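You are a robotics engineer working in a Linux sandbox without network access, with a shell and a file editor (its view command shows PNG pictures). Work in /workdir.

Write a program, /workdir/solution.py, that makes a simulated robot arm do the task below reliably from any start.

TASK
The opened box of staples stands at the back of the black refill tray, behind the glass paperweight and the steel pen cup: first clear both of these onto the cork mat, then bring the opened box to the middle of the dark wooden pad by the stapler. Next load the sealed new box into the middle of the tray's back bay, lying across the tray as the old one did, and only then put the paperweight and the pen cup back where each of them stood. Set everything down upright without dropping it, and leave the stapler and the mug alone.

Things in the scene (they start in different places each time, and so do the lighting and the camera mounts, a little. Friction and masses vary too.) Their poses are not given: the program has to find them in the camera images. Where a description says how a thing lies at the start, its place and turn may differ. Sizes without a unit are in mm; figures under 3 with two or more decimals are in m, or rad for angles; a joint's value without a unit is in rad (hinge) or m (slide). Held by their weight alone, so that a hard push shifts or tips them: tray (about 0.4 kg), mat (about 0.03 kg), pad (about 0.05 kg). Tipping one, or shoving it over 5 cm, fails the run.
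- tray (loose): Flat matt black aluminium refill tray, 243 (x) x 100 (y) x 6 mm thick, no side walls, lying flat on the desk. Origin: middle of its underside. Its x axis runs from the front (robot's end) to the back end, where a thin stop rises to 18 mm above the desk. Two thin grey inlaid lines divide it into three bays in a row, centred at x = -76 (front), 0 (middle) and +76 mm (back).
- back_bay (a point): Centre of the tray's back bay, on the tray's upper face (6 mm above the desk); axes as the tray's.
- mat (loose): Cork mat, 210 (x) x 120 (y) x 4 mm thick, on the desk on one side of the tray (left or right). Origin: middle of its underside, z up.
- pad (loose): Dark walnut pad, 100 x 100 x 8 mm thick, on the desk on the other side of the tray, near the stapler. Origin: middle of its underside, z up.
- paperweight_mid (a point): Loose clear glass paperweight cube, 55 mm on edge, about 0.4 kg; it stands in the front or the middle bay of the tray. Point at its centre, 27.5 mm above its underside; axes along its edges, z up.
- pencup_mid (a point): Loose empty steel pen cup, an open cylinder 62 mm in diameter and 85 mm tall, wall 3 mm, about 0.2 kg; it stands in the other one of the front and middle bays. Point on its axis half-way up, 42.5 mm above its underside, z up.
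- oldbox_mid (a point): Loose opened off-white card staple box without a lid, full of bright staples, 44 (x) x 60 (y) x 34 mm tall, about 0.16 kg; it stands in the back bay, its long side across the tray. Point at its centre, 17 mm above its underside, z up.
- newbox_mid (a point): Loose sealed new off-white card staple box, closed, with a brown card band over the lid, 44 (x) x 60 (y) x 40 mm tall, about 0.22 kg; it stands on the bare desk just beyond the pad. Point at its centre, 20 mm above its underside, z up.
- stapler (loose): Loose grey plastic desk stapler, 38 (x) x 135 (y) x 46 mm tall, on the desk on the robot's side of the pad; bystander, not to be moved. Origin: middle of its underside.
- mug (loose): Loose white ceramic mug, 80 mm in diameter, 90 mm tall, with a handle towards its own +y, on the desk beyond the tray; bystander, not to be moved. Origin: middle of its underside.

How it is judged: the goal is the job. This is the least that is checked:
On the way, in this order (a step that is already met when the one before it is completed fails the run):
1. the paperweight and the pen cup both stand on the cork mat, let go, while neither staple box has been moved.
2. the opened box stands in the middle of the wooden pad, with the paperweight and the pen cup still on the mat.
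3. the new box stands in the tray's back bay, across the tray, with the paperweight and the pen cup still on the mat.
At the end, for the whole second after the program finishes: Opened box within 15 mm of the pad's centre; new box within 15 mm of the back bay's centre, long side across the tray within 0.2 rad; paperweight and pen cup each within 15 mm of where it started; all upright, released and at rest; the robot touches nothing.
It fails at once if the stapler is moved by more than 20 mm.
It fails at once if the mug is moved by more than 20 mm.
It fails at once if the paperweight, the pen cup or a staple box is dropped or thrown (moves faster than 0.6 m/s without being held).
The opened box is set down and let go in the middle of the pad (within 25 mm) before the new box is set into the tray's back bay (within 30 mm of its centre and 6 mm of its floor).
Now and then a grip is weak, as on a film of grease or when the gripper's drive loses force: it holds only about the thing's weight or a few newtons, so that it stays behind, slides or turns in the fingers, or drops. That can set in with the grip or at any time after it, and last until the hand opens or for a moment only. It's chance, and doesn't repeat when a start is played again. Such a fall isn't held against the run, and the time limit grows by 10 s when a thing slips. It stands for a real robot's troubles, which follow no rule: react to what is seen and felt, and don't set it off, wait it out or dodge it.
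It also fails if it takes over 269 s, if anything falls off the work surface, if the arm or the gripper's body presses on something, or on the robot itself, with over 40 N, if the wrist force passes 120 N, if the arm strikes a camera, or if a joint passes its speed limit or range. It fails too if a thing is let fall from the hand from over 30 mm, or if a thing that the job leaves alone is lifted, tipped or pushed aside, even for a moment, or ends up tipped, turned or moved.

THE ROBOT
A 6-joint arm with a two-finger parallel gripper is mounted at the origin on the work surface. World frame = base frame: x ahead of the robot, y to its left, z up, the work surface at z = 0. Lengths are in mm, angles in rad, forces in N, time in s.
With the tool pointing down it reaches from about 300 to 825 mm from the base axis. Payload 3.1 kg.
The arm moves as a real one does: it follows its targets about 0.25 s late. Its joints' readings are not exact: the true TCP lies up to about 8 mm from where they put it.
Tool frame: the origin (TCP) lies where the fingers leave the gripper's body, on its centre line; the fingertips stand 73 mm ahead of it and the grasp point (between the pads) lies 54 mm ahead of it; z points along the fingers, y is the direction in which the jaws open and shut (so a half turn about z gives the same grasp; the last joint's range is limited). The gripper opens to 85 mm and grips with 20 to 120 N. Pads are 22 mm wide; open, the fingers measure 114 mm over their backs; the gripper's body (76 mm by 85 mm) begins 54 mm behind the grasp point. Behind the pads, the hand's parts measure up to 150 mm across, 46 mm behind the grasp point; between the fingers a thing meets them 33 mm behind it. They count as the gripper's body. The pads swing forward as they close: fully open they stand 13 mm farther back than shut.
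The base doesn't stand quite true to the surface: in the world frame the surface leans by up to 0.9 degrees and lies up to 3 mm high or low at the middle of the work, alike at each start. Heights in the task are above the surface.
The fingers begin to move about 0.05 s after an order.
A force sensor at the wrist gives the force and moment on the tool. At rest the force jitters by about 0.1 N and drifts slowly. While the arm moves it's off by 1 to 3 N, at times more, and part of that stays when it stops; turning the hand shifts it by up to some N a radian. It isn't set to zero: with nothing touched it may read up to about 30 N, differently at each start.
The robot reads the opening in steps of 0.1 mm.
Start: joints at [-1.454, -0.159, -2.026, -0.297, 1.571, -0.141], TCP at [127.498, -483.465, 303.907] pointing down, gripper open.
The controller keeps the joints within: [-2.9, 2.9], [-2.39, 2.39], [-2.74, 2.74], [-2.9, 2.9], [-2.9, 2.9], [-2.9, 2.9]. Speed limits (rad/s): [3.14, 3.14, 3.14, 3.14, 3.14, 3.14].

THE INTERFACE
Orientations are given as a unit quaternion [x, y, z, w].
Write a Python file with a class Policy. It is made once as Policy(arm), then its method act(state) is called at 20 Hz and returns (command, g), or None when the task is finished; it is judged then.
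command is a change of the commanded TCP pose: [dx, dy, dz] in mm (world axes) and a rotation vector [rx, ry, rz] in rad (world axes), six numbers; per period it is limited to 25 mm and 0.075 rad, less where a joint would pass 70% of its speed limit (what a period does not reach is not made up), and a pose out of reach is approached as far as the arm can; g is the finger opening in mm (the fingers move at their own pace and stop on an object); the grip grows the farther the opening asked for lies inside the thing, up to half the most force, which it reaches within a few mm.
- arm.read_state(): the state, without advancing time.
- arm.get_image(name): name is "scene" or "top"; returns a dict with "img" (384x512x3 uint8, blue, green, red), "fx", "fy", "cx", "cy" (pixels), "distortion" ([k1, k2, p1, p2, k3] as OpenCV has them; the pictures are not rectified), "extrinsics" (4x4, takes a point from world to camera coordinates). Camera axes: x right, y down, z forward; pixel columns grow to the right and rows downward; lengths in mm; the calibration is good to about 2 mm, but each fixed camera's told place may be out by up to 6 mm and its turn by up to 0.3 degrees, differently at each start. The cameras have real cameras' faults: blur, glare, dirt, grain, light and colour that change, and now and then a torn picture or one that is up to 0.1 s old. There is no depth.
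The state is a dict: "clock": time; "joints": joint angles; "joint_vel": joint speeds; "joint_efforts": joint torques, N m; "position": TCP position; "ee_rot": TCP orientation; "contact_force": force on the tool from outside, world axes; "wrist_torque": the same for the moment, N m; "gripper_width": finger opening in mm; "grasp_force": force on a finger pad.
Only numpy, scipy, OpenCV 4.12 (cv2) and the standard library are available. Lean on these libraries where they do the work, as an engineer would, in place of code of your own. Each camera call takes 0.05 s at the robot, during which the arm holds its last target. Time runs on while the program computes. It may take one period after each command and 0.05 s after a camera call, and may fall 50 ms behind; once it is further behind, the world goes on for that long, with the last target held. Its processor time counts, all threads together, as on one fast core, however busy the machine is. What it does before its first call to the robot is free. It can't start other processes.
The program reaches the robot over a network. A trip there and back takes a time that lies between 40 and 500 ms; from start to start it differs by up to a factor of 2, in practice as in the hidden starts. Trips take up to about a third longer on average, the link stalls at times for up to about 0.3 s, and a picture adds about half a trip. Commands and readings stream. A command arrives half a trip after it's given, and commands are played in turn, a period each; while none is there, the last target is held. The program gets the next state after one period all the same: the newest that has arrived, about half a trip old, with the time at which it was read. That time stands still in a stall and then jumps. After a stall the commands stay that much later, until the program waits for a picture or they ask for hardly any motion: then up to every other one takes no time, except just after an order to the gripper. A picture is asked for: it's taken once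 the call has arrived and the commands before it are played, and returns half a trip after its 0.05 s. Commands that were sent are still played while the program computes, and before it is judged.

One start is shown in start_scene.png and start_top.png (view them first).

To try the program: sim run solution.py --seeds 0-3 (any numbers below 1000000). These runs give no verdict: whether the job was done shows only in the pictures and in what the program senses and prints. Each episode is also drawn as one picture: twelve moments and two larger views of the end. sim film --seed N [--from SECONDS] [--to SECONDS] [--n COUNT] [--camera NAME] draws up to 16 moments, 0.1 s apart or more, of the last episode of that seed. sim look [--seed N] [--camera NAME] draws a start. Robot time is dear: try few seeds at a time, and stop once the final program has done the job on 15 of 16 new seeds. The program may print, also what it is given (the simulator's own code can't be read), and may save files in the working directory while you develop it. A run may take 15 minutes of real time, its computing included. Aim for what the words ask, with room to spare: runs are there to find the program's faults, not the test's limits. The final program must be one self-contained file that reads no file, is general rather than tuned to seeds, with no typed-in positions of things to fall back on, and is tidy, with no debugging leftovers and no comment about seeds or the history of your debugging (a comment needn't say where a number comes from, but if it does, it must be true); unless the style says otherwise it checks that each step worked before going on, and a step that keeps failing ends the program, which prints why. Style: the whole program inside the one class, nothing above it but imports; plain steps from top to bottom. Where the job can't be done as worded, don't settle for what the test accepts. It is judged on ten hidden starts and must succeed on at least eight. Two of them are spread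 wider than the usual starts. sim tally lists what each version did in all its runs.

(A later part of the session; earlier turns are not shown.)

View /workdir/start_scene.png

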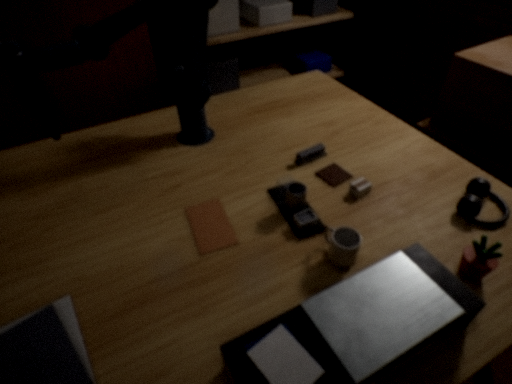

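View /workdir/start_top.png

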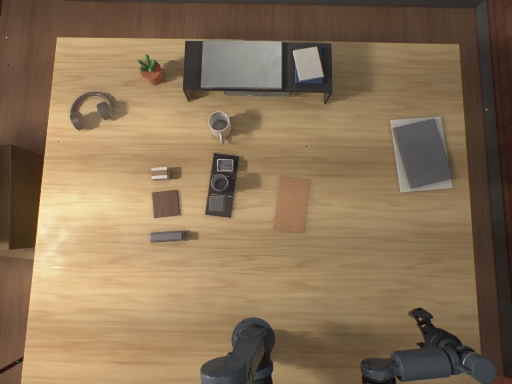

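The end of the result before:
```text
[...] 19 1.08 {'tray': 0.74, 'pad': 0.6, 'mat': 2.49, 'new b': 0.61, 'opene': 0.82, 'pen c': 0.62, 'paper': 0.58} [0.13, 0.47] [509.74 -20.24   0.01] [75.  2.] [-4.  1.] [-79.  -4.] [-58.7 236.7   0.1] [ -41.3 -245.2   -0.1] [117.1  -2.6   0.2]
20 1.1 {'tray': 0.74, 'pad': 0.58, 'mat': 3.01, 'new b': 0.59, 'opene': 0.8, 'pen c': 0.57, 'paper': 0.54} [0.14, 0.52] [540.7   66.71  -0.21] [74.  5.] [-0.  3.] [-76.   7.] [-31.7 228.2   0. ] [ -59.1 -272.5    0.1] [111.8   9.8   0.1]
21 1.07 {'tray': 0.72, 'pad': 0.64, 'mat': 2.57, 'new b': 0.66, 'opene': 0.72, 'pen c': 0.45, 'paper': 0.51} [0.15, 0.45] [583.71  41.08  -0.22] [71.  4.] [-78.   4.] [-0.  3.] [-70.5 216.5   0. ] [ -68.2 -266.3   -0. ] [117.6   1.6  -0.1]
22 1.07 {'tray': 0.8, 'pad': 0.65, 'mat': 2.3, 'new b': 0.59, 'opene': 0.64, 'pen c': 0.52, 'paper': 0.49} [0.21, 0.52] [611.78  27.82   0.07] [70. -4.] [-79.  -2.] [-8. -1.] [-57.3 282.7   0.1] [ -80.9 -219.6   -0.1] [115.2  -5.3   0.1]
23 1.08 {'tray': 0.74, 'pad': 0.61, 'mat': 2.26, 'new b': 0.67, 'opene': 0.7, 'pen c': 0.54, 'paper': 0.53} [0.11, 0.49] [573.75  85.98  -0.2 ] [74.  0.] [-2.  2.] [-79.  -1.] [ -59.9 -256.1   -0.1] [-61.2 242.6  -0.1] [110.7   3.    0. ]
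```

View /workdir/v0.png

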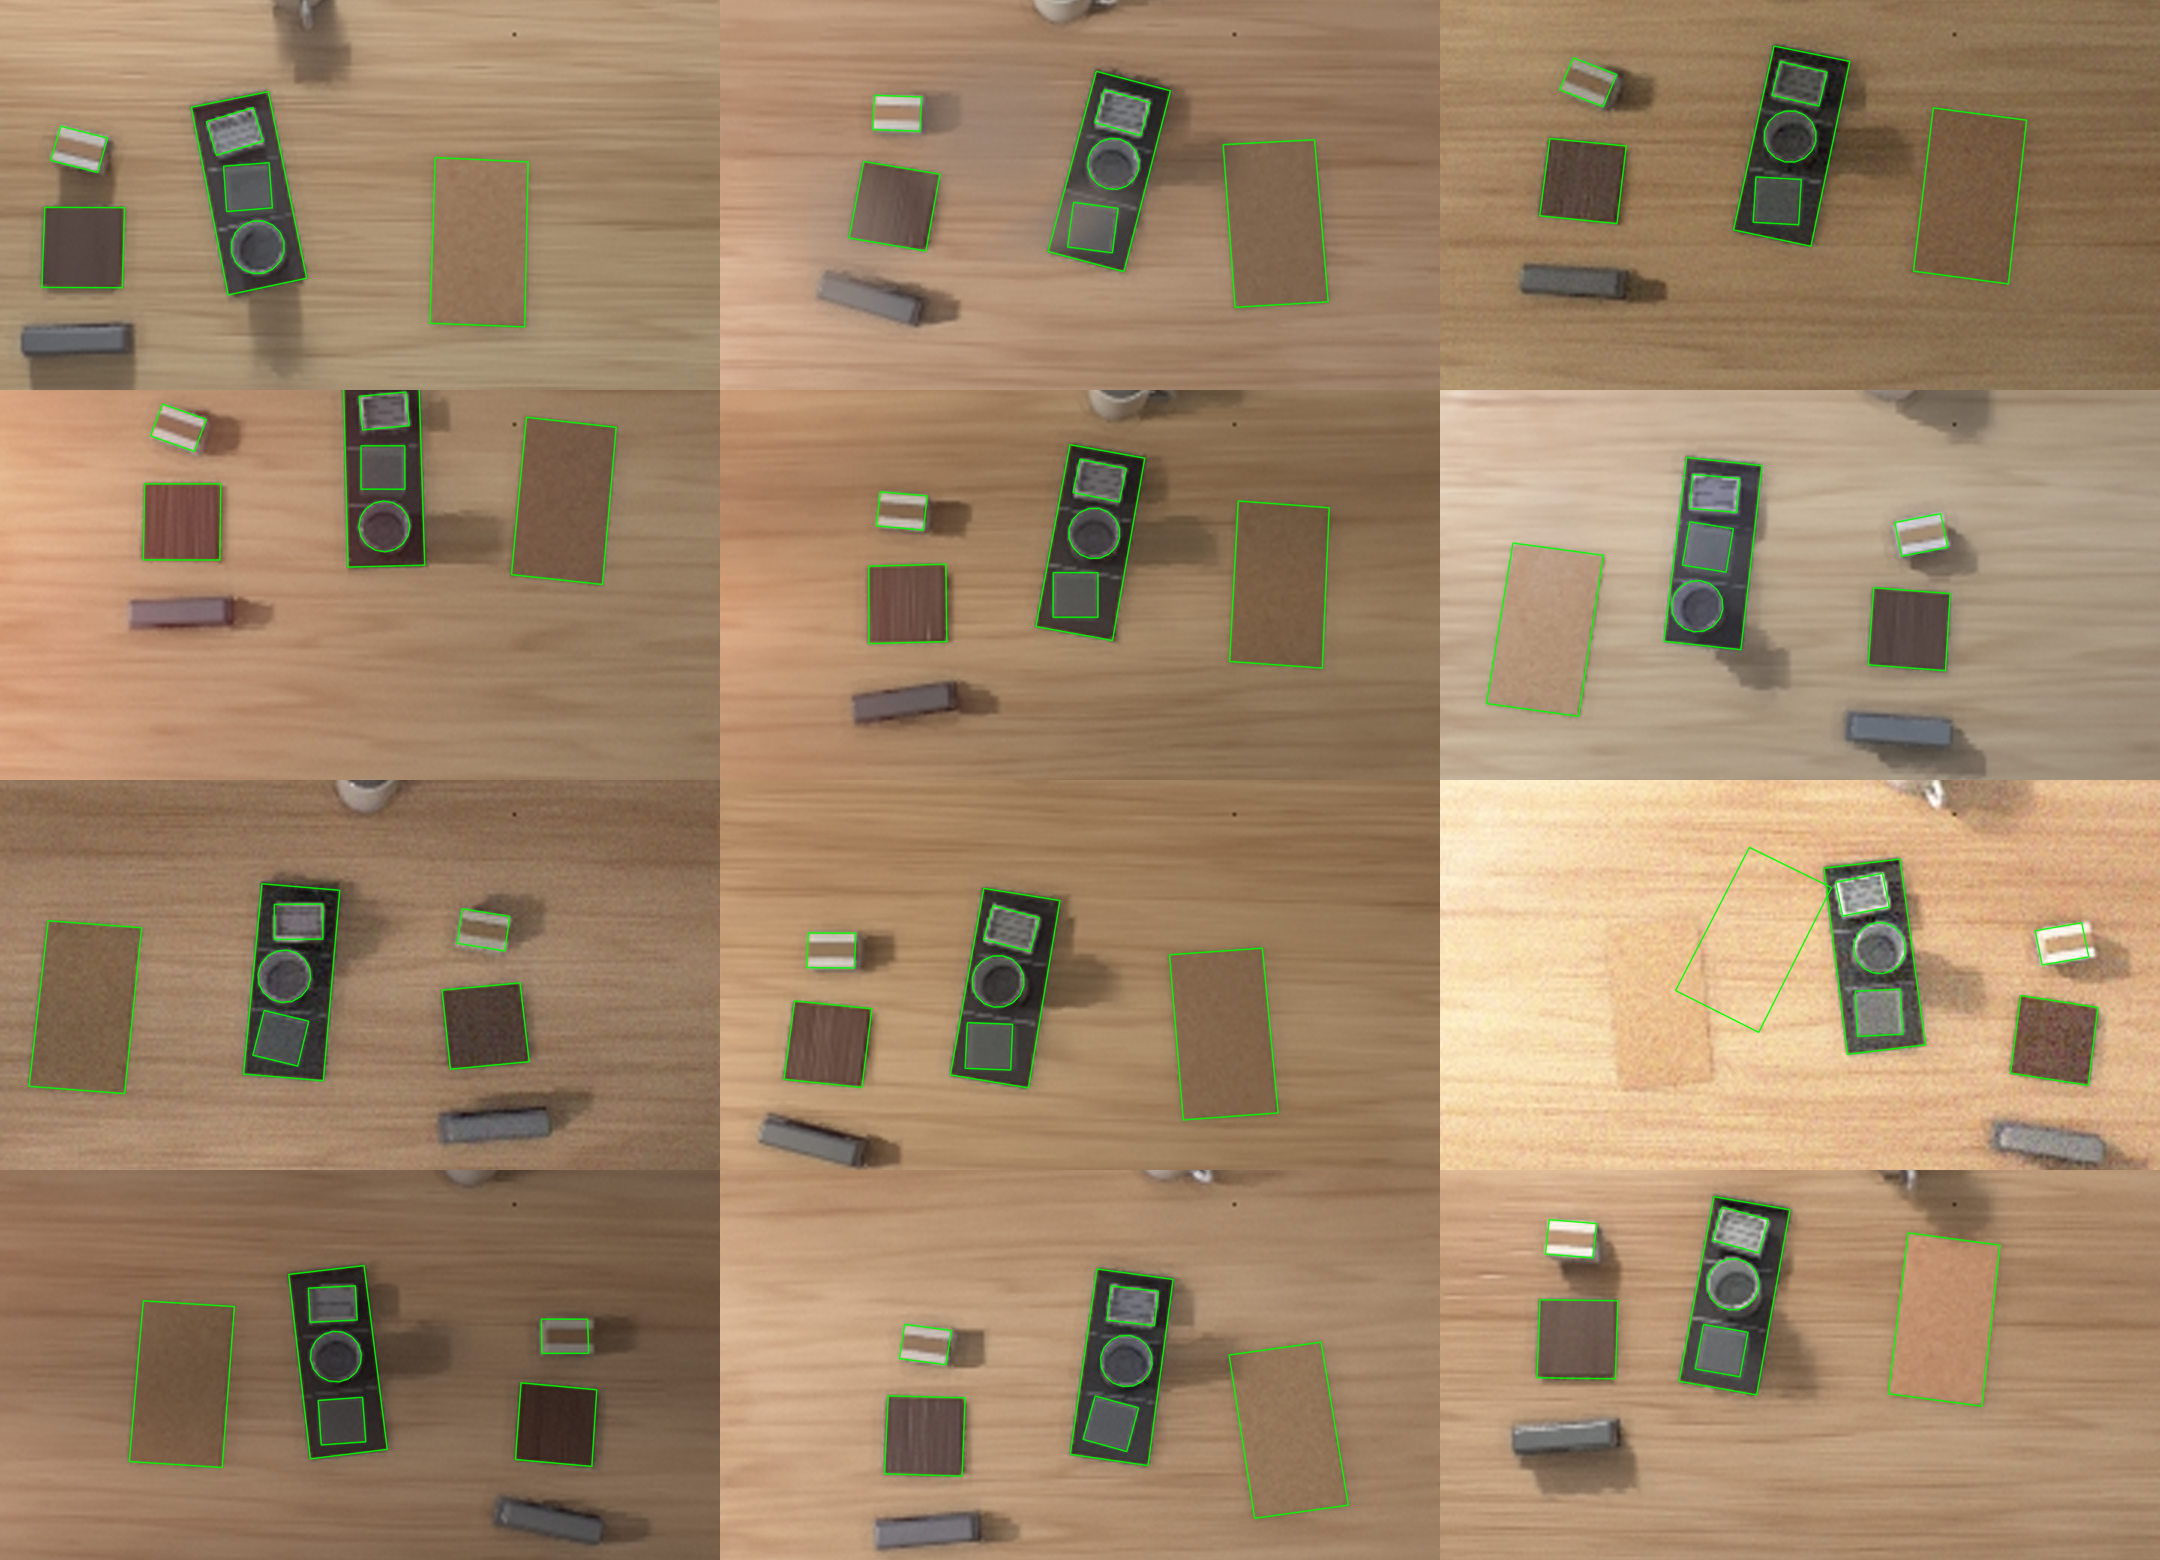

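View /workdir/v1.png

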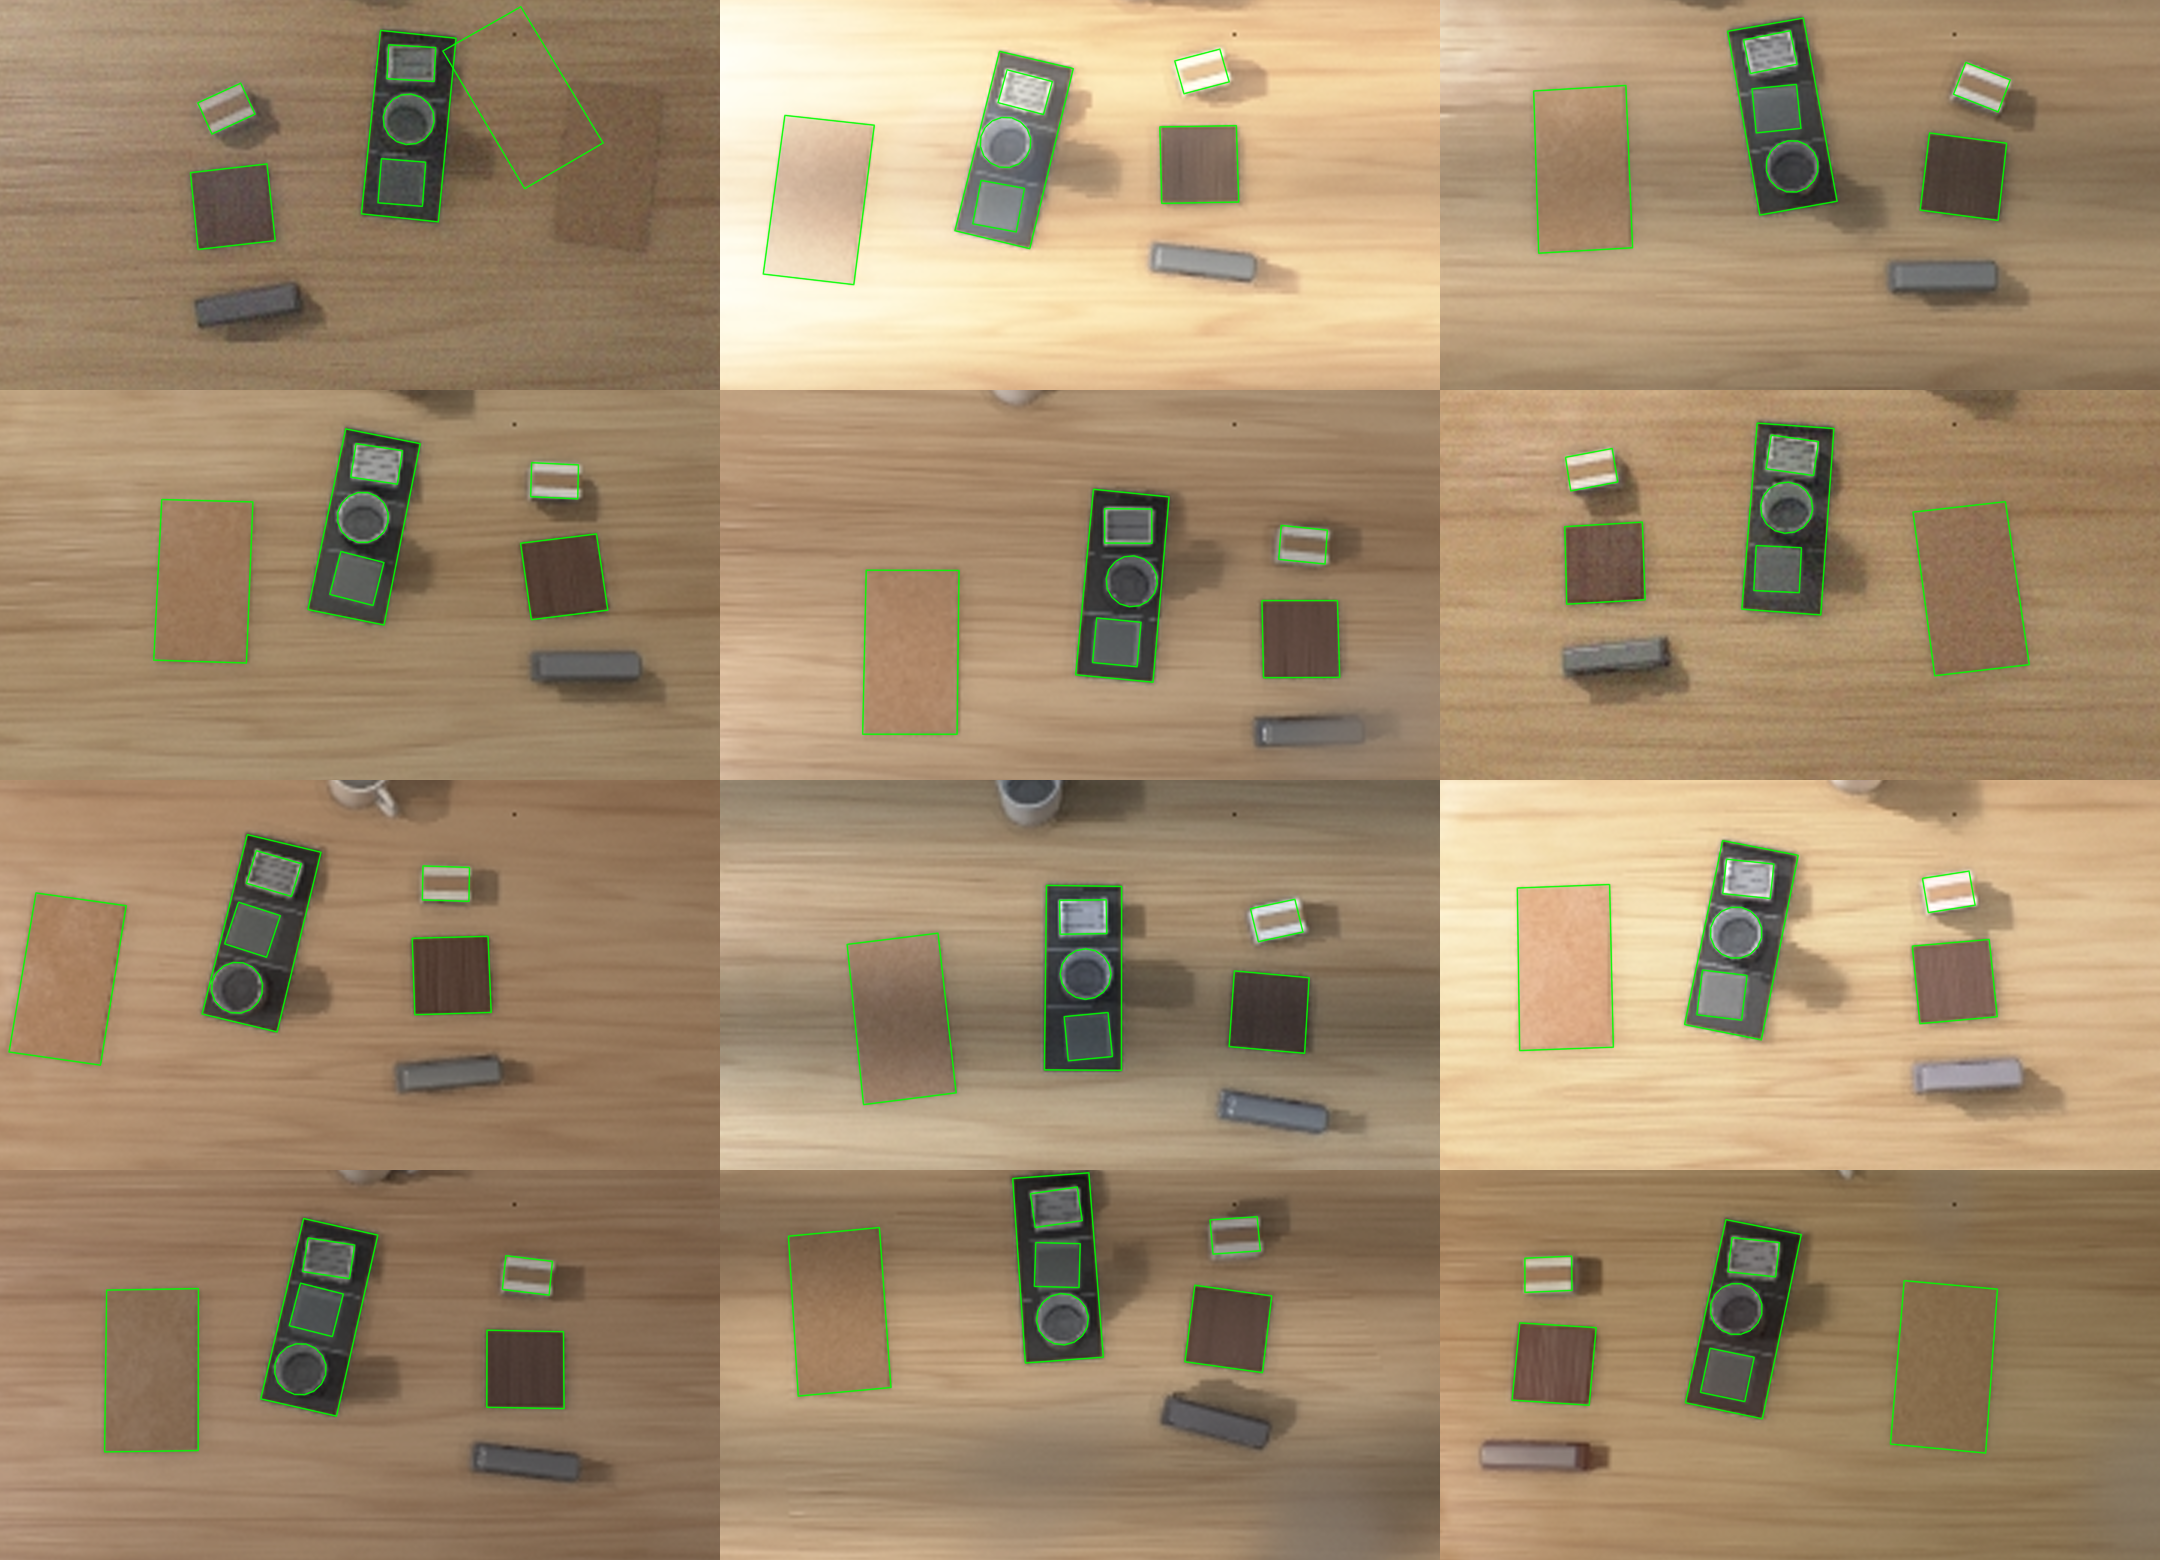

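```bash
cd /workdir; cat > solution.py <<'E'
import cv2
import numpy as np
from scipy.spatial.transform import Rotation


class Policy:
    """Swaps the staple boxes in the refill tray; run() lists the steps.

    Units are mm, rad, N and s. A pose is (x, y, yaw) as the top camera sees it.
    Methods that move the arm are generators that yield one command per period.
    """

    class Failed(Exception):
        """A step could not be done."""

    # Length along the thing's x, width along its y (the side that is gripped), height.
    SIZE = {"tray": (243, 100, 6), "mat": (210, 120, 4), "pad": (100, 100, 8),
            "paperweight": (55, 55, 55), "pen cup": (62, 62, 85),
            "opened box": (44, 60, 34), "new box": (44, 60, 40)}
    # The turn after which a thing looks the same again.
    SYMMETRY = {"paperweight": np.pi / 2, "pen cup": 0, "opened box": np.pi, "new box": np.pi}
    BAY_PITCH = 76
    MAT_SPOT = 50       # from the mat's centre to each of the two places on it

    PERIOD = 0.05
    OPEN = 85
    TIP = 68            # from the TCP to the fingertips, with the jaws about 60 mm apart
    KNUCKLE = 8         # from the TCP to the widest part of the open hand
    OVERLAP = 20        # how far the fingertips reach down a thing's sides
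    CARRY = 34          # underside of a carried thing above the desk
    TRAVEL = 190        # TCP height at which the empty hand clears everything
    LOOKOUT = (300, 0, 290)    # TCP place from which the arm hides nothing
    SHOW_HAND = (330, 0, 205)  # TCP place where the top camera sees both knuckles
    TRIES = 4

    def __init__(self, arm):
        cv2.setNumThreads(1)
        self.arm = arm
        self.state = None
        self.target = None          # commanded TCP position
        self.attitude = None        # commanded TCP orientation
        self.opening = self.OPEN
        self.eye_to_hand = np.zeros(2)
        self.pose = {}
        self.colour_scale = None
        self.steps = self.run()

    def act(self, state):
        self.state = state
        try:
            return next(self.steps), self.opening
        except StopIteration:
            print("Done.")
        except self.Failed as why:
            print(f"Stopped: {why}.")
        return None

    # ------------------------------------------------------------------ the job

    def run(self):
        self.take_pose_as_target()
        empty_desk = self.picture(3)
        self.survey(empty_desk)
        yield from self.calibrate(empty_desk)

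        home = {name: self.pose[name] for name in ("pen cup", "paperweight")}
        front, middle = sorted(home, key=lambda name: home[name][0])
        spot = {front: self.along("mat", -self.MAT_SPOT), middle: self.along("mat", self.MAT_SPOT)}

        yield from self.transfer("pen cup", spot["pen cup"], "mat", 14)
        yield from self.transfer("paperweight", spot["paperweight"], "mat", 14)
        yield from self.transfer("opened box", self.pose["pad"], "pad", 8)
        yield from self.transfer("new box", self.along("tray", self.BAY_PITCH), "tray", 8)
        yield from self.transfer("paperweight", home["paperweight"], "tray", 8)
        yield from self.transfer("pen cup", home["pen cup"], "tray", 8)

    def transfer(self, name, goal, support, tolerance):
        """Move a thing to a pose, and try again until the camera sees it there."""
        for _ in range(self.TRIES):
            yield from self.pick(name)
            yield from self.carry(name, goal)
            yield from self.set_down(name, self.SIZE[support][2])
            let_go_at = self.hand_pose()
            yield from self.release()
            yield from self.move(self.LOOKOUT, 0, 350)
            yield from self.wait(0.4)
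            self.relocate(name, let_go_at)
            miss = np.linalg.norm(self.pose[name][:2] - goal[:2])
            print(f"{self.state['clock']:.0f} s: the {name} is {miss:.1f} mm from its place on the {support}.")
            if miss < tolerance:
                return
        raise self.Failed(f"the {name} is not in its place on the {support} after {self.TRIES} tries")

    def pick(self, name):
        pose = self.pose[name]
        xy, yaw = pose[:2] + self.eye_to_hand, self.wrap(pose[2], self.SYMMETRY[name])
        if name == "pen cup":
            yaw = self.pose["tray"][2]
        z = self.grip_height(name, self.floor(pose))
        yield from self.move((*xy, self.TRAVEL), yaw, 350)
        yield from self.move((*xy, z), yaw, 120)
        yield from self.settle()
        width = self.SIZE[name][1]
        self.opening = width - 2
        yield from self.wait(1.5)

    def carry(self, name, goal):
        z = self.grip_height(name, self.CARRY)
        start, end = self.target[:2].copy(), goal[:2] + self.eye_to_hand
        yaw = self.yaw()
        end_yaw = yaw + self.wrap(goal[2] - yaw, self.SYMMETRY[name])
        across = self.turned(self.pose["tray"][2])[:, 1]
        side = across * np.clip((end - start) @ across / 3, -75, 75)
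        yield from self.move((*start, z), yaw, 60)
        yield from self.follow([(*(start + side), z, yaw), (*(end - side), z, end_yaw), (*end, z, end_yaw)], 140)
        yield from self.settle()

    def set_down(self, name, floor):
        z = self.grip_height(name, floor)
        yield from self.move((*self.target[:2], z + 6), self.yaw(), 30)
        yield from self.settle()
        rest = self.state["contact_force"][2]
        while self.target[2] > z - 8 and self.state["contact_force"][2] - rest < 2:
            yield self.step((0, 0, -1.5 * self.PERIOD))

    def release(self):
        self.opening = self.OPEN
        yield from self.wait(0.7)
        yield from self.move((*self.target[:2], self.TRAVEL), self.yaw(), 150)

    def calibrate(self, empty_desk):
        """Measure how far the camera and the arm disagree about where the hand is."""
        yield from self.move((300, -200, 260), -0.4, 350)
        yield from self.move(self.SHOW_HAND, 0, 350)
        yield from self.wait(1.4)
        self.take_pose_as_target()
        yield from self.move(self.SHOW_HAND, 0, 350)
        yield from self.wait(0.5)
        pic = self.picture(2)
        yield from self.wait(self.PERIOD)
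        pic["img"] -= empty_desk["img"]
        tcp = self.state["position"]
        merit, seen = self.find(pic, "hand", tcp[2] - self.KNUCKLE, (*tcp[:2], 0), (24, 24), 0)
        self.eye_to_hand = tcp[:2] - seen[:2]
        print("hand", merit, self.eye_to_hand)

    # ----------------------------------------------------------------- geometry

    @staticmethod
    def turned(yaw):
        return np.array([[np.cos(yaw), -np.sin(yaw)], [np.sin(yaw), np.cos(yaw)]])

    @staticmethod
    def wrap(angle, period):
        return (angle + period / 2) % period - period / 2 if period else 0.0

    def along(self, name, distance):
        """The pose at a distance along a thing's own x axis."""
        pose = self.pose[name]
        return pose + (distance * np.cos(pose[2]), distance * np.sin(pose[2]), 0)

    def floor(self, pose):
        """Height of whatever a thing at this pose stands on."""
        for name in ("tray", "mat", "pad"):
            local = (pose[:2] - self.pose[name][:2]) @ self.turned(self.pose[name][2])
            if np.all(np.abs(local) < np.array(self.SIZE[name][:2]) / 2):
                return self.SIZE[name][2]
        return 0

    def grip_height(self, name, floor):
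        """TCP height with the thing in the fingers and its underside at the given height."""
        return floor + self.SIZE[name][2] - self.OVERLAP + self.TIP

    def yaw(self):
        x_axis = self.attitude.apply((1, 0, 0))
        return np.arctan2(x_axis[1], x_axis[0])

    def hand_pose(self):
        return np.r_[self.state["position"][:2] - self.eye_to_hand, self.yaw()]

    # ------------------------------------------------------------------- motion

    def take_pose_as_target(self):
        self.target = np.array(self.state["position"], float)
        self.attitude = Rotation.from_quat(self.state["ee_rot"])

    def step(self, shift, turn=(0, 0, 0)):
        self.target = self.target + shift
        self.attitude = Rotation.from_rotvec(turn) * self.attitude
        return np.r_[shift, turn]

    def wait(self, seconds):
        for _ in range(round(seconds / self.PERIOD)):
            yield np.zeros(6)

    def move(self, position, yaw, speed):
        yield from self.follow([(*position, yaw)], speed)

    def follow(self, waypoints, speed):
        """Pass through (x, y, z, yaw) points, tool down, starting and stopping smoothly."""
        path = np.array([(*self.target, self.yaw()), *waypoints], float)
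        legs = np.diff(path, axis=0)
        times = np.maximum(np.linalg.norm(legs[:, :3], axis=1) / speed, np.abs(legs[:, 3]) / 0.9)
        times = np.r_[0, np.cumsum(times + 1e-6)]
        pace = np.convolve(np.ones(int(times[-1] / self.PERIOD) + 1), np.hanning(11)[1:-1])
        for t in np.cumsum(pace) / pace.sum() * times[-1]:
            *position, yaw = (np.interp(t, times, column) for column in path.T)
            attitude = Rotation.from_euler("xz", (np.pi, yaw))
            yield self.step(position - self.target, (attitude * self.attitude.inv()).as_rotvec())

    def settle(self):
        for _ in range(50):
            if np.linalg.norm(self.state["position"] - self.target) < 1.5:
                break
            yield np.zeros(6)
        yield from self.wait(0.2)

    # ------------------------------------------------------------------- vision

    def picture(self, count):
        """The top camera's view as log brightness, the median of several frames."""
        frames = [self.arm.get_image("top") for _ in range(count)]
        logs = [np.log(frame["img"].astype(np.float32) + 12) for frame in frames]
        return dict(frames[0], img=np.median(logs, axis=0))

    def survey(self, pic):
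        """Find everything: the tray anywhere in reach, the rest from how it lies to the tray."""
        def note(name, floor, guess, reach, turn, avoid=()):
            merit, self.pose[name] = self.find(pic, name, floor + self.SIZE[name][2], guess, reach, turn, avoid)
            return self.pose[name]

        tray = note("tray", 0, (560, 0, 0), (200, 250), 0.6)
        pad = note("pad", 0, (*tray[:2], 0), (180, 420), np.pi / 4, [(tray, 150)])
        beside = np.array([tray[0], tray[1] - 290 * np.sign(pad[1] - tray[1]), 0])
        self.colour_scale = self.desk_colour_scale(pic, beside)
        note("mat", 0, beside, (170, 140), 0.5)
        note("new box", 0, (pad[0] + 125, pad[1], 0), (70, 100), np.pi / 2)
        note("opened box", 6, self.along("tray", self.BAY_PITCH), (15, 20), 0.4)
        bays = [self.along("tray", 0), self.along("tray", -self.BAY_PITCH)]
        bays.sort(key=lambda bay: self.find(pic, "pen cup", 91, bay, (15, 22), 0)[0])
        note("paperweight", 6, bays[0], (15, 22), np.pi / 4)
        note("pen cup", 6, bays[1], (15, 22), 0)

    def relocate(self, name, guess):
        pic = self.picture(2)
        merit, self.pose[name] = self.find(pic, name, self.floor(guess) + self.SIZE[name][2], guess,
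                                           (25, 25), self.SYMMETRY[name] / 2)
        print("  seen", name, round(merit, 2), (self.pose[name] - guess).round(2))

    def desk_colour_scale(self, pic, centre):
        """A matrix that scales colour steps by how unusual they are on this part of the desk."""
        view = cv2.GaussianBlur(self.plan_view(pic, centre, 0, (200, 170), 3.0), (0, 0), 2)
        steps = np.r_[(view[3:] - view[:-3]).reshape(-1, 3), (view[:, 3:] - view[:, :-3]).reshape(-1, 3)]
        return np.linalg.cholesky(np.linalg.inv(np.cov(steps.T) + 1e-6 * np.eye(3))).astype(np.float32)

    def plan_view(self, pic, pose, z, half, cell):
        """Resample the picture on the level plane at z: rows along the pose's x, columns along its y."""
        rows, cols = np.ceil(np.asarray(half) / cell).astype(int)
        axes = self.turned(pose[2]) * cell
        to_world = np.zeros((4, 3))
        to_world[:2] = np.c_[axes[:, 1], axes[:, 0], pose[:2] - axes @ (rows, cols)]
        to_world[2:, 2] = z, 1
        to_camera = np.asarray(pic["extrinsics"])[:3] @ to_world
        lens = np.array([[pic["fx"], 0, pic["cx"]], [0, pic["fy"], pic["cy"]], [0, 0, 1]])
        maps = cv2.initUndistortRectifyMap(lens, np.asarray(pic["distortion"]), None, np.linalg.inv(to_camera),
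                                           (2 * cols + 1, 2 * rows + 1), cv2.CV_32FC1)
        return cv2.remap(pic["img"], *maps, cv2.INTER_CUBIC, borderMode=cv2.BORDER_REPLICATE)

    def outline(self, name):
        """Edges seen from above, each as (x, y, direction from bright to dark, half length)."""
        quarter = np.pi / 2
        if name == "hand":
            ends = [(0, 74 * s, -s * quarter, 11) for s in (1, -1)]
            return ends + [(14 * t, 63 * s, quarter + t * quarter, 10) for s in (1, -1) for t in (1, -1)]
        if name == "pen cup":
            return [(r * np.cos(a), r * np.sin(a), a + flip, 8)
                    for a in np.arange(12) * np.pi / 6 for r, flip in ((32, 0), (26, np.pi))]
        a, b = np.array(self.SIZE[name][:2]) / 2
        edges = [(a, 0, 0, b - 2), (-a, 0, np.pi, b - 2), (0, b, quarter, a - 2), (0, -b, -quarter, a - 2)]
        if name in ("tray", "pad"):
            return [(x, y, direction + np.pi, half) for x, y, direction, half in edges]
        if name == "mat":
            return edges[:2] + [(s * a / 2, y, direction, a / 2 - 2) for _, y, direction, _ in edges[2:] for s in (1, -1)]
        if name == "new box":
            return edges + [(9, 0, np.pi, b - 2), (-9, 0, 0, b - 2)]
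        return edges

    @staticmethod
    def edge_kernels(edges, cell, blur):
        """For each edge, a kernel that measures the step in brightness across it."""
        extent = [(abs(x) + abs(np.sin(d)) * half, abs(y) + abs(np.cos(d)) * half) for x, y, d, half in edges]
        n = np.ceil((np.max(extent, axis=0) + 3 * blur) / cell).astype(int)
        u, v = np.mgrid[-n[0]:n[0] + 1, -n[1]:n[1] + 1] * cell
        kernels = []
        for x, y, direction, half in edges:
            across = (u - x) * np.cos(direction) + (v - y) * np.sin(direction)
            along = (v - y) * np.cos(direction) - (u - x) * np.sin(direction)
            k = -across * np.exp(-0.5 * (across / blur) ** 2) * np.clip((half - np.abs(along)) / cell + 0.5, 0, 1)
            kernels.append(np.where(k > 0, k / k[k > 0].sum(), -k / k[k < 0].sum()).astype(np.float32))
        return kernels, n * cell

    def merit_map(self, pic, name, top, pose, reach, cell, kernels, extent):
        """How well a thing's outline fits at each place around the pose, at the pose's yaw."""
        def steps_at(z):
            view = self.plan_view(pic, pose, z, extent + reach, cell)
            return np.array([[cv2.matchTemplate(channel, kernel, cv2.TM_CCORR) for channel in cv2.split(view)]
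                             for kernel in kernels])

        steps = steps_at(top)
        if name == "mat":
            # Cork may be lighter or darker than the desk, but it is the same all the way round.
            hue = np.sign(steps).sum(axis=0) * np.abs(steps).min(axis=0) + 0.1 * steps.mean(axis=0)
            hue = np.median(steps, axis=0)
            steps = (steps * hue / (np.linalg.norm(hue, axis=0) + 1e-6)).sum(axis=1)
            return np.sort(steps, axis=0)[:4].mean(axis=0)
        steps = steps[:, 0]
        if name in ("paperweight", "opened box", "new box"):
            # A side that faces the camera may stand out at its foot more than at its top.
            camera = np.linalg.inv(pic["extrinsics"])[:2, 3]
            feet = steps_at(top - self.SIZE[name][2])[:, 0]
            for i, (x, y, _, _) in enumerate(self.outline(name)[:4]):
                if self.turned(pose[2]) @ (x, y) @ (camera - pose[:2]) > 0:
                    steps[i] = np.maximum(steps[i], feet[i])
        return (np.sign(steps) * np.sqrt(np.abs(steps))).mean(axis=0)

    def find(self, pic, name, top, guess, reach, turn, avoid=()):
        """Best (merit, pose) of a thing with its top at the given height, near the guess."""
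        if name == "mat":
            pic = dict(pic, img=pic["img"] @ self.colour_scale)
        elif name in ("tray", "pad", "hand"):
            pic = dict(pic, img=pic["img"].mean(axis=2))
        else:
            pic = dict(pic, img=pic["img"][:, :, 0].copy())  # wood and cork are dark in blue
        notch = 7 / max(self.SIZE[name][:2]) if turn else 1.0
        best = np.array(guess, float)
        for cell, reach, turn, notch in ((3.0, reach, turn, notch), (0.75, 4, min(turn, notch), notch / 5)):
            kernels, extent = self.edge_kernels(self.outline(name), cell, 4.0 if name == "mat" else 2.6)
            fits = []
            for yaw in best[2] + notch * np.arange(-round(turn / notch), round(turn / notch) + 1):
                merit = self.merit_map(pic, name, top, np.r_[best[:2], yaw], reach, cell, kernels, extent)
                offsets = (np.indices(merit.shape).transpose(1, 2, 0) - np.array(merit.shape) // 2) * cell
                places = best[:2] + offsets @ self.turned(yaw).T
                for other, distance in avoid:
                    merit[np.linalg.norm(places - other[:2], axis=2) < distance] = -np.inf
                peak = np.unravel_index(merit.argmax(), merit.shape)
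                fits.append((float(merit[peak]), np.r_[places[peak], yaw]))
            score, best = max(fits, key=lambda fit: fit[0])
        return score, best
E
sed -i '/hue = np.sign(steps)/d' solution.py
cat > wrap.txt <<'E'


import pickle, time, os
Base = Policy
class Policy(Base):
    def __init__(s, arm):
        class A:
            def get_image(_, n):
                p = arm.get_image(n); s.pics.append((p, s.state)); return p
            def read_state(_): return arm.read_state()
        s.pics=[]; s.log=[]; s.finds=[]; s.tag='%d_%d'%(time.time()*1000,os.getpid())
        super().__init__(A()); print('TAG',s.tag)
    def find(s,pic,name,top,guess,*a,**k):
        r=super().find(pic,name,top,guess,*a,**k); s.finds.append((len(s.pics),name,top,np.array(guess),r)); return r
    def act(s, st):
        r=super().act(st)
        g=s.steps; names=[]
        while g is not None and g.gi_frame is not None: names.append(g.gi_code.co_name); g=g.gi_yieldfrom
        s.log.append((st,s.target.copy(),s.opening,'/'.join(names[1:])))
        if r is None or len(s.log)%100==0:
            with open('data/r_%s.pkl'%s.tag,'ab') as f: pickle.dump((s.log[getattr(s,'a',0):],s.pics[getattr(s,'b',0):],s.finds[getattr(s,'c',0):]),f)
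            s.a,s.b,s.c=len(s.log),len(s.pics),len(s.finds)
        return r
E
cat > lib.py <<'E'
import pickle,glob,cv2,numpy as np,time,sys
from solution import Policy
np.set_printoptions(suppress=True,linewidth=200)
def load(f):
    L,P,F=[],[],[]
    with open(f,'rb') as h:
        while True:
            try: a,b,c=pickle.load(h)
            except EOFError: break
            L+=a;P+=b;F+=c
    return L,P,F
def runs(): return sorted(glob.glob('data/r_*'))
def draw(p,items,f=3,box=(135,265,135,375)):
    im=cv2.resize(p['img'],None,fx=f,fy=f,interpolation=cv2.INTER_CUBIC)
    E=p['extrinsics'];K=np.array([[p['fx'],0,p['cx']],[0,p['fy'],p['cy']],[0,0,1]])
    for n,z,q in items:
        a,b=np.array(Policy.SIZE.get(n,(28,148))[:2])/2
        P=np.array([(a,b),(a,-b),(-a,-b),(-a,b)]) if n!='pen cup' else np.array([(31*np.cos(t),31*np.sin(t)) for t in np.arange(16)*np.pi/8])
        P=np.c_[P@Policy.turned(q[2]).T+q[:2],np.full(len(P),z)]
        uv=cv2.projectPoints(P,cv2.Rodrigues(E[:3,:3])[0],E[:3,3],K,p['distortion'])[0][:,0]
        for w in uv: cv2.circle(im,tuple((((w+.5)*f-.5)*16).astype(int)),16,(0,255,0),-1,cv2.LINE_AA,4)
    return im[box[0]*f:box[1]*f,box[2]*f:box[3]*f]
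def grid(T,c,fn='v0.png'):
    T=list(T)
    while len(T)%c: T.append(T[0]*0)
    cv2.imwrite(fn,np.vstack([np.hstack(T[i:i+c]) for i in range(0,len(T),c)]))
class Arm:
    def __init__(s,ps): s.ps=ps;s.i=-1
    def get_image(s,n): s.i+=1; return s.ps[s.i%len(s.ps)]
E
cat > t.py <<'E'
from lib import *
for i,f in enumerate(sorted(glob.glob('data/p_*'))):
    p=pickle.load(open(f,'rb'))['top'][0]
    v=Policy(Arm([p]));pic=v.picture(1)
    t0=time.process_time();v.survey(pic);t1=time.process_time()-t0
    o=v.pose;t=o['tray'];L=lambda n:(v.turned(-t[2])@(o[n][:2]-t[:2])).round(0)
    g=np.array([t[0],t[1]-290*np.sign(o['pad'][1]-t[1]),0])
    print(i,round(t1,2),L('opened box'),L('pen cup'),L('paperweight'),(o['mat']-t*[1,1,0]).round(1),(o['new box']-o['pad']*[1,1,0]).round(1),'mat',round(v.find(pic,'mat',4,g,(170,140),.5)[0],2),round(v.find(pic,'mat',4,g,(170,140),.5,[(o['mat'],20)])[0],2))
E
python3 t.py; cat solution.py wrap.txt > dev.py; sim run dev.py --seeds 0
```

```text
0 1.57 [75. -0.] [-75.  -3.] [ 0. -4.] [ -58.7 -294.8   -0. ] [119.5   2.8  -0.2] mat 6.86 3.84
1 1.58 [74.  4.] [-2. -1.] [-79.   3.] [ -65.9 -214.7    0.1] [115.3  -5.2  -0. ] mat 5.45 3.4
2 1.57 [75.  6.] [-1.  0.] [-75.   0.] [ -64.1 -226.2   -0.1] [121.9 -10.8  -0.4] mat 4.76 3.3
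3 1.51 [79. -2.] [-78.   4.] [-1.  3.] [ -30.9 -237.9   -0.1] [117.9   2.5  -0.3] mat 7.82 3.46
4 1.52 [77.  3.] [-1. -2.] [-75.   7.] [ -61.7 -243.9   -0.1] [116.1   1.   -0.1] mat 5.57 3.55
5 1.47 [74.  6.] [-75.   4.] [1. 3.] [-99.8 217.2  -0.1] [120.  -15.1   0.2] mat 7.74 3.33
6 1.58 [73. -3.] [-3.  5.] [-75.   4.] [-38.1 260.2  -0.1] [117.4   6.2  -0.1] mat 8.15 3.85
7 1.48 [73.  3.] [-2.  2.] [-79.   3.] [ -50.9 -278.5    0.1] [116.   -5.3   0. ] mat 6.65 3.17
8 1.46 [78.  6.] [0. 0.] [-76.   7.] [-65.6 276.7   0.1] [121.8 -11.6   0.2] mat 4.6 2.39
9 1.45 [73. -3.] [-2.  2.] [-79.   4.] [-32.2 201.   -0. ] [112.2 -10.5   0. ] mat 6.69 3.28
10 1.5 [76. -1.] [-1. -3.] [-77.   5.] [ -89.8 -207.5    0.1] [114.3  -7.8  -0.2] mat 4.07 3.11
11 1.53 [78.  6.] [ 1. -2.] [-77.  -1.] [ -28.1 -269.8   -0.1] [123.4   5.5  -0.1] mat 7.09 3.37
12 1.49 [77.  6.] [-5.  5.] [-72.   4.] [ -57.4 -263.8   -0.2] [123.3   3.4   0.4] mat 2.68 2.48
13 1.53 [74.  2.] [-2.  4.] [-78.  -4.] [-65.1 256.3  -0.1] [117.5  -4.1   0.3] mat 7.15 4.23
14 1.5 [78.  1.] [-76.  -0.] [1. 6.] [-69.9 256.    0.1] [109.7 -19.9  -0.4] mat 6.04 2.89
15 1.5 [78. -0.] [-1.  2.] [-72.  -5.] [-67.2 210.5  -0. ] [120.1  10.4  -0.1] mat 7.67 3.57
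16 1.42 [75.  1.] [-2. -4.] [-76.   4.] [-93.9 269.6   0. ] [120.4   2.1  -0.1] mat 8.11 3.77
17 1.49 [75.  1.] [-3.  1.] [-74.   7.] [ -89.5 -231.6    0.1] [115.   13.1   0.2] mat 5.54 3.59
18 1.49 [75.  1.] [-80.   5.] [-4.  7.] [-67.3 250.6  -0.1] [116.8  12.8   0. ] mat 7.08 3.55
19 1.43 [76.  2.] [-4.  1.] [-79.  -5.] [-59.4 236.6   0.1] [118.4  -7.7   0.2] mat 7.3 4.12
20 1.45 [75.  5.] [-0.  3.] [-76.   7.] [-31.7 229.7   0. ] [112.1   6.8   0.1] mat 8.17 4.06
21 1.48 [72.  5.] [-78.   4.] [-1.  3.] [-71.1 216.4   0. ] [117.3  -1.4  -0.1] mat 6.83 3.09
22 1.5 [73. -4.] [-80.  -2.] [-2. -1.] [-57.2 282.    0.1] [115.9  -8.3   0.1] mat 5.61 3.06
23 1.49 [75.  2.] [-2.  2.] [-79.  -1.] [ -58.7 -256.8   -0.1] [110.7   3.    0. ] mat 5.3 3.19
seed 0: ran (139.27 s, 1.73 s of it while the program computed)
  peaks (forces smoothed over 0.04 s; joint_speed as a share of its limit): {'wrist_N': 8.34, 'joint_speed': 0.47}
  printed:
    TAG 1799213931079_5735
    hand 0.84232097864151 [0. 3.]
      seen pen cup 0.49 [-2.37 -3.27  0.  ]
    28 s: the pen cup is 3.9 mm from its place on the mat.
      seen paperweight 0.46 [-3.41 -4.76  0.  ]
    47 s: the paperweight is 5.8 mm from its place on the mat.
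      seen opened box 0.68 [2.68 2.6  0.02]
    70 s: the opened box is 3.9 mm from its place on the pad.
      seen new box 0.86 [-2.19 -2.54  0.  ]
    91 s: the new box is 3.2 mm from its place on the tray.
      seen paperweight 0.41 [ 3.46 -2.01  0.03]
    113 s: the paperweight is 4.2 mm from its place on the tray.
      seen pen cup 0.5 [ 1.63 -2.73  0.  ]
    136 s: the pen cup is 3.1 mm from its place on the tray.
    Done.
seed 0 drawn, picture: /workdir/pics/film_27_0.png
1 run
```

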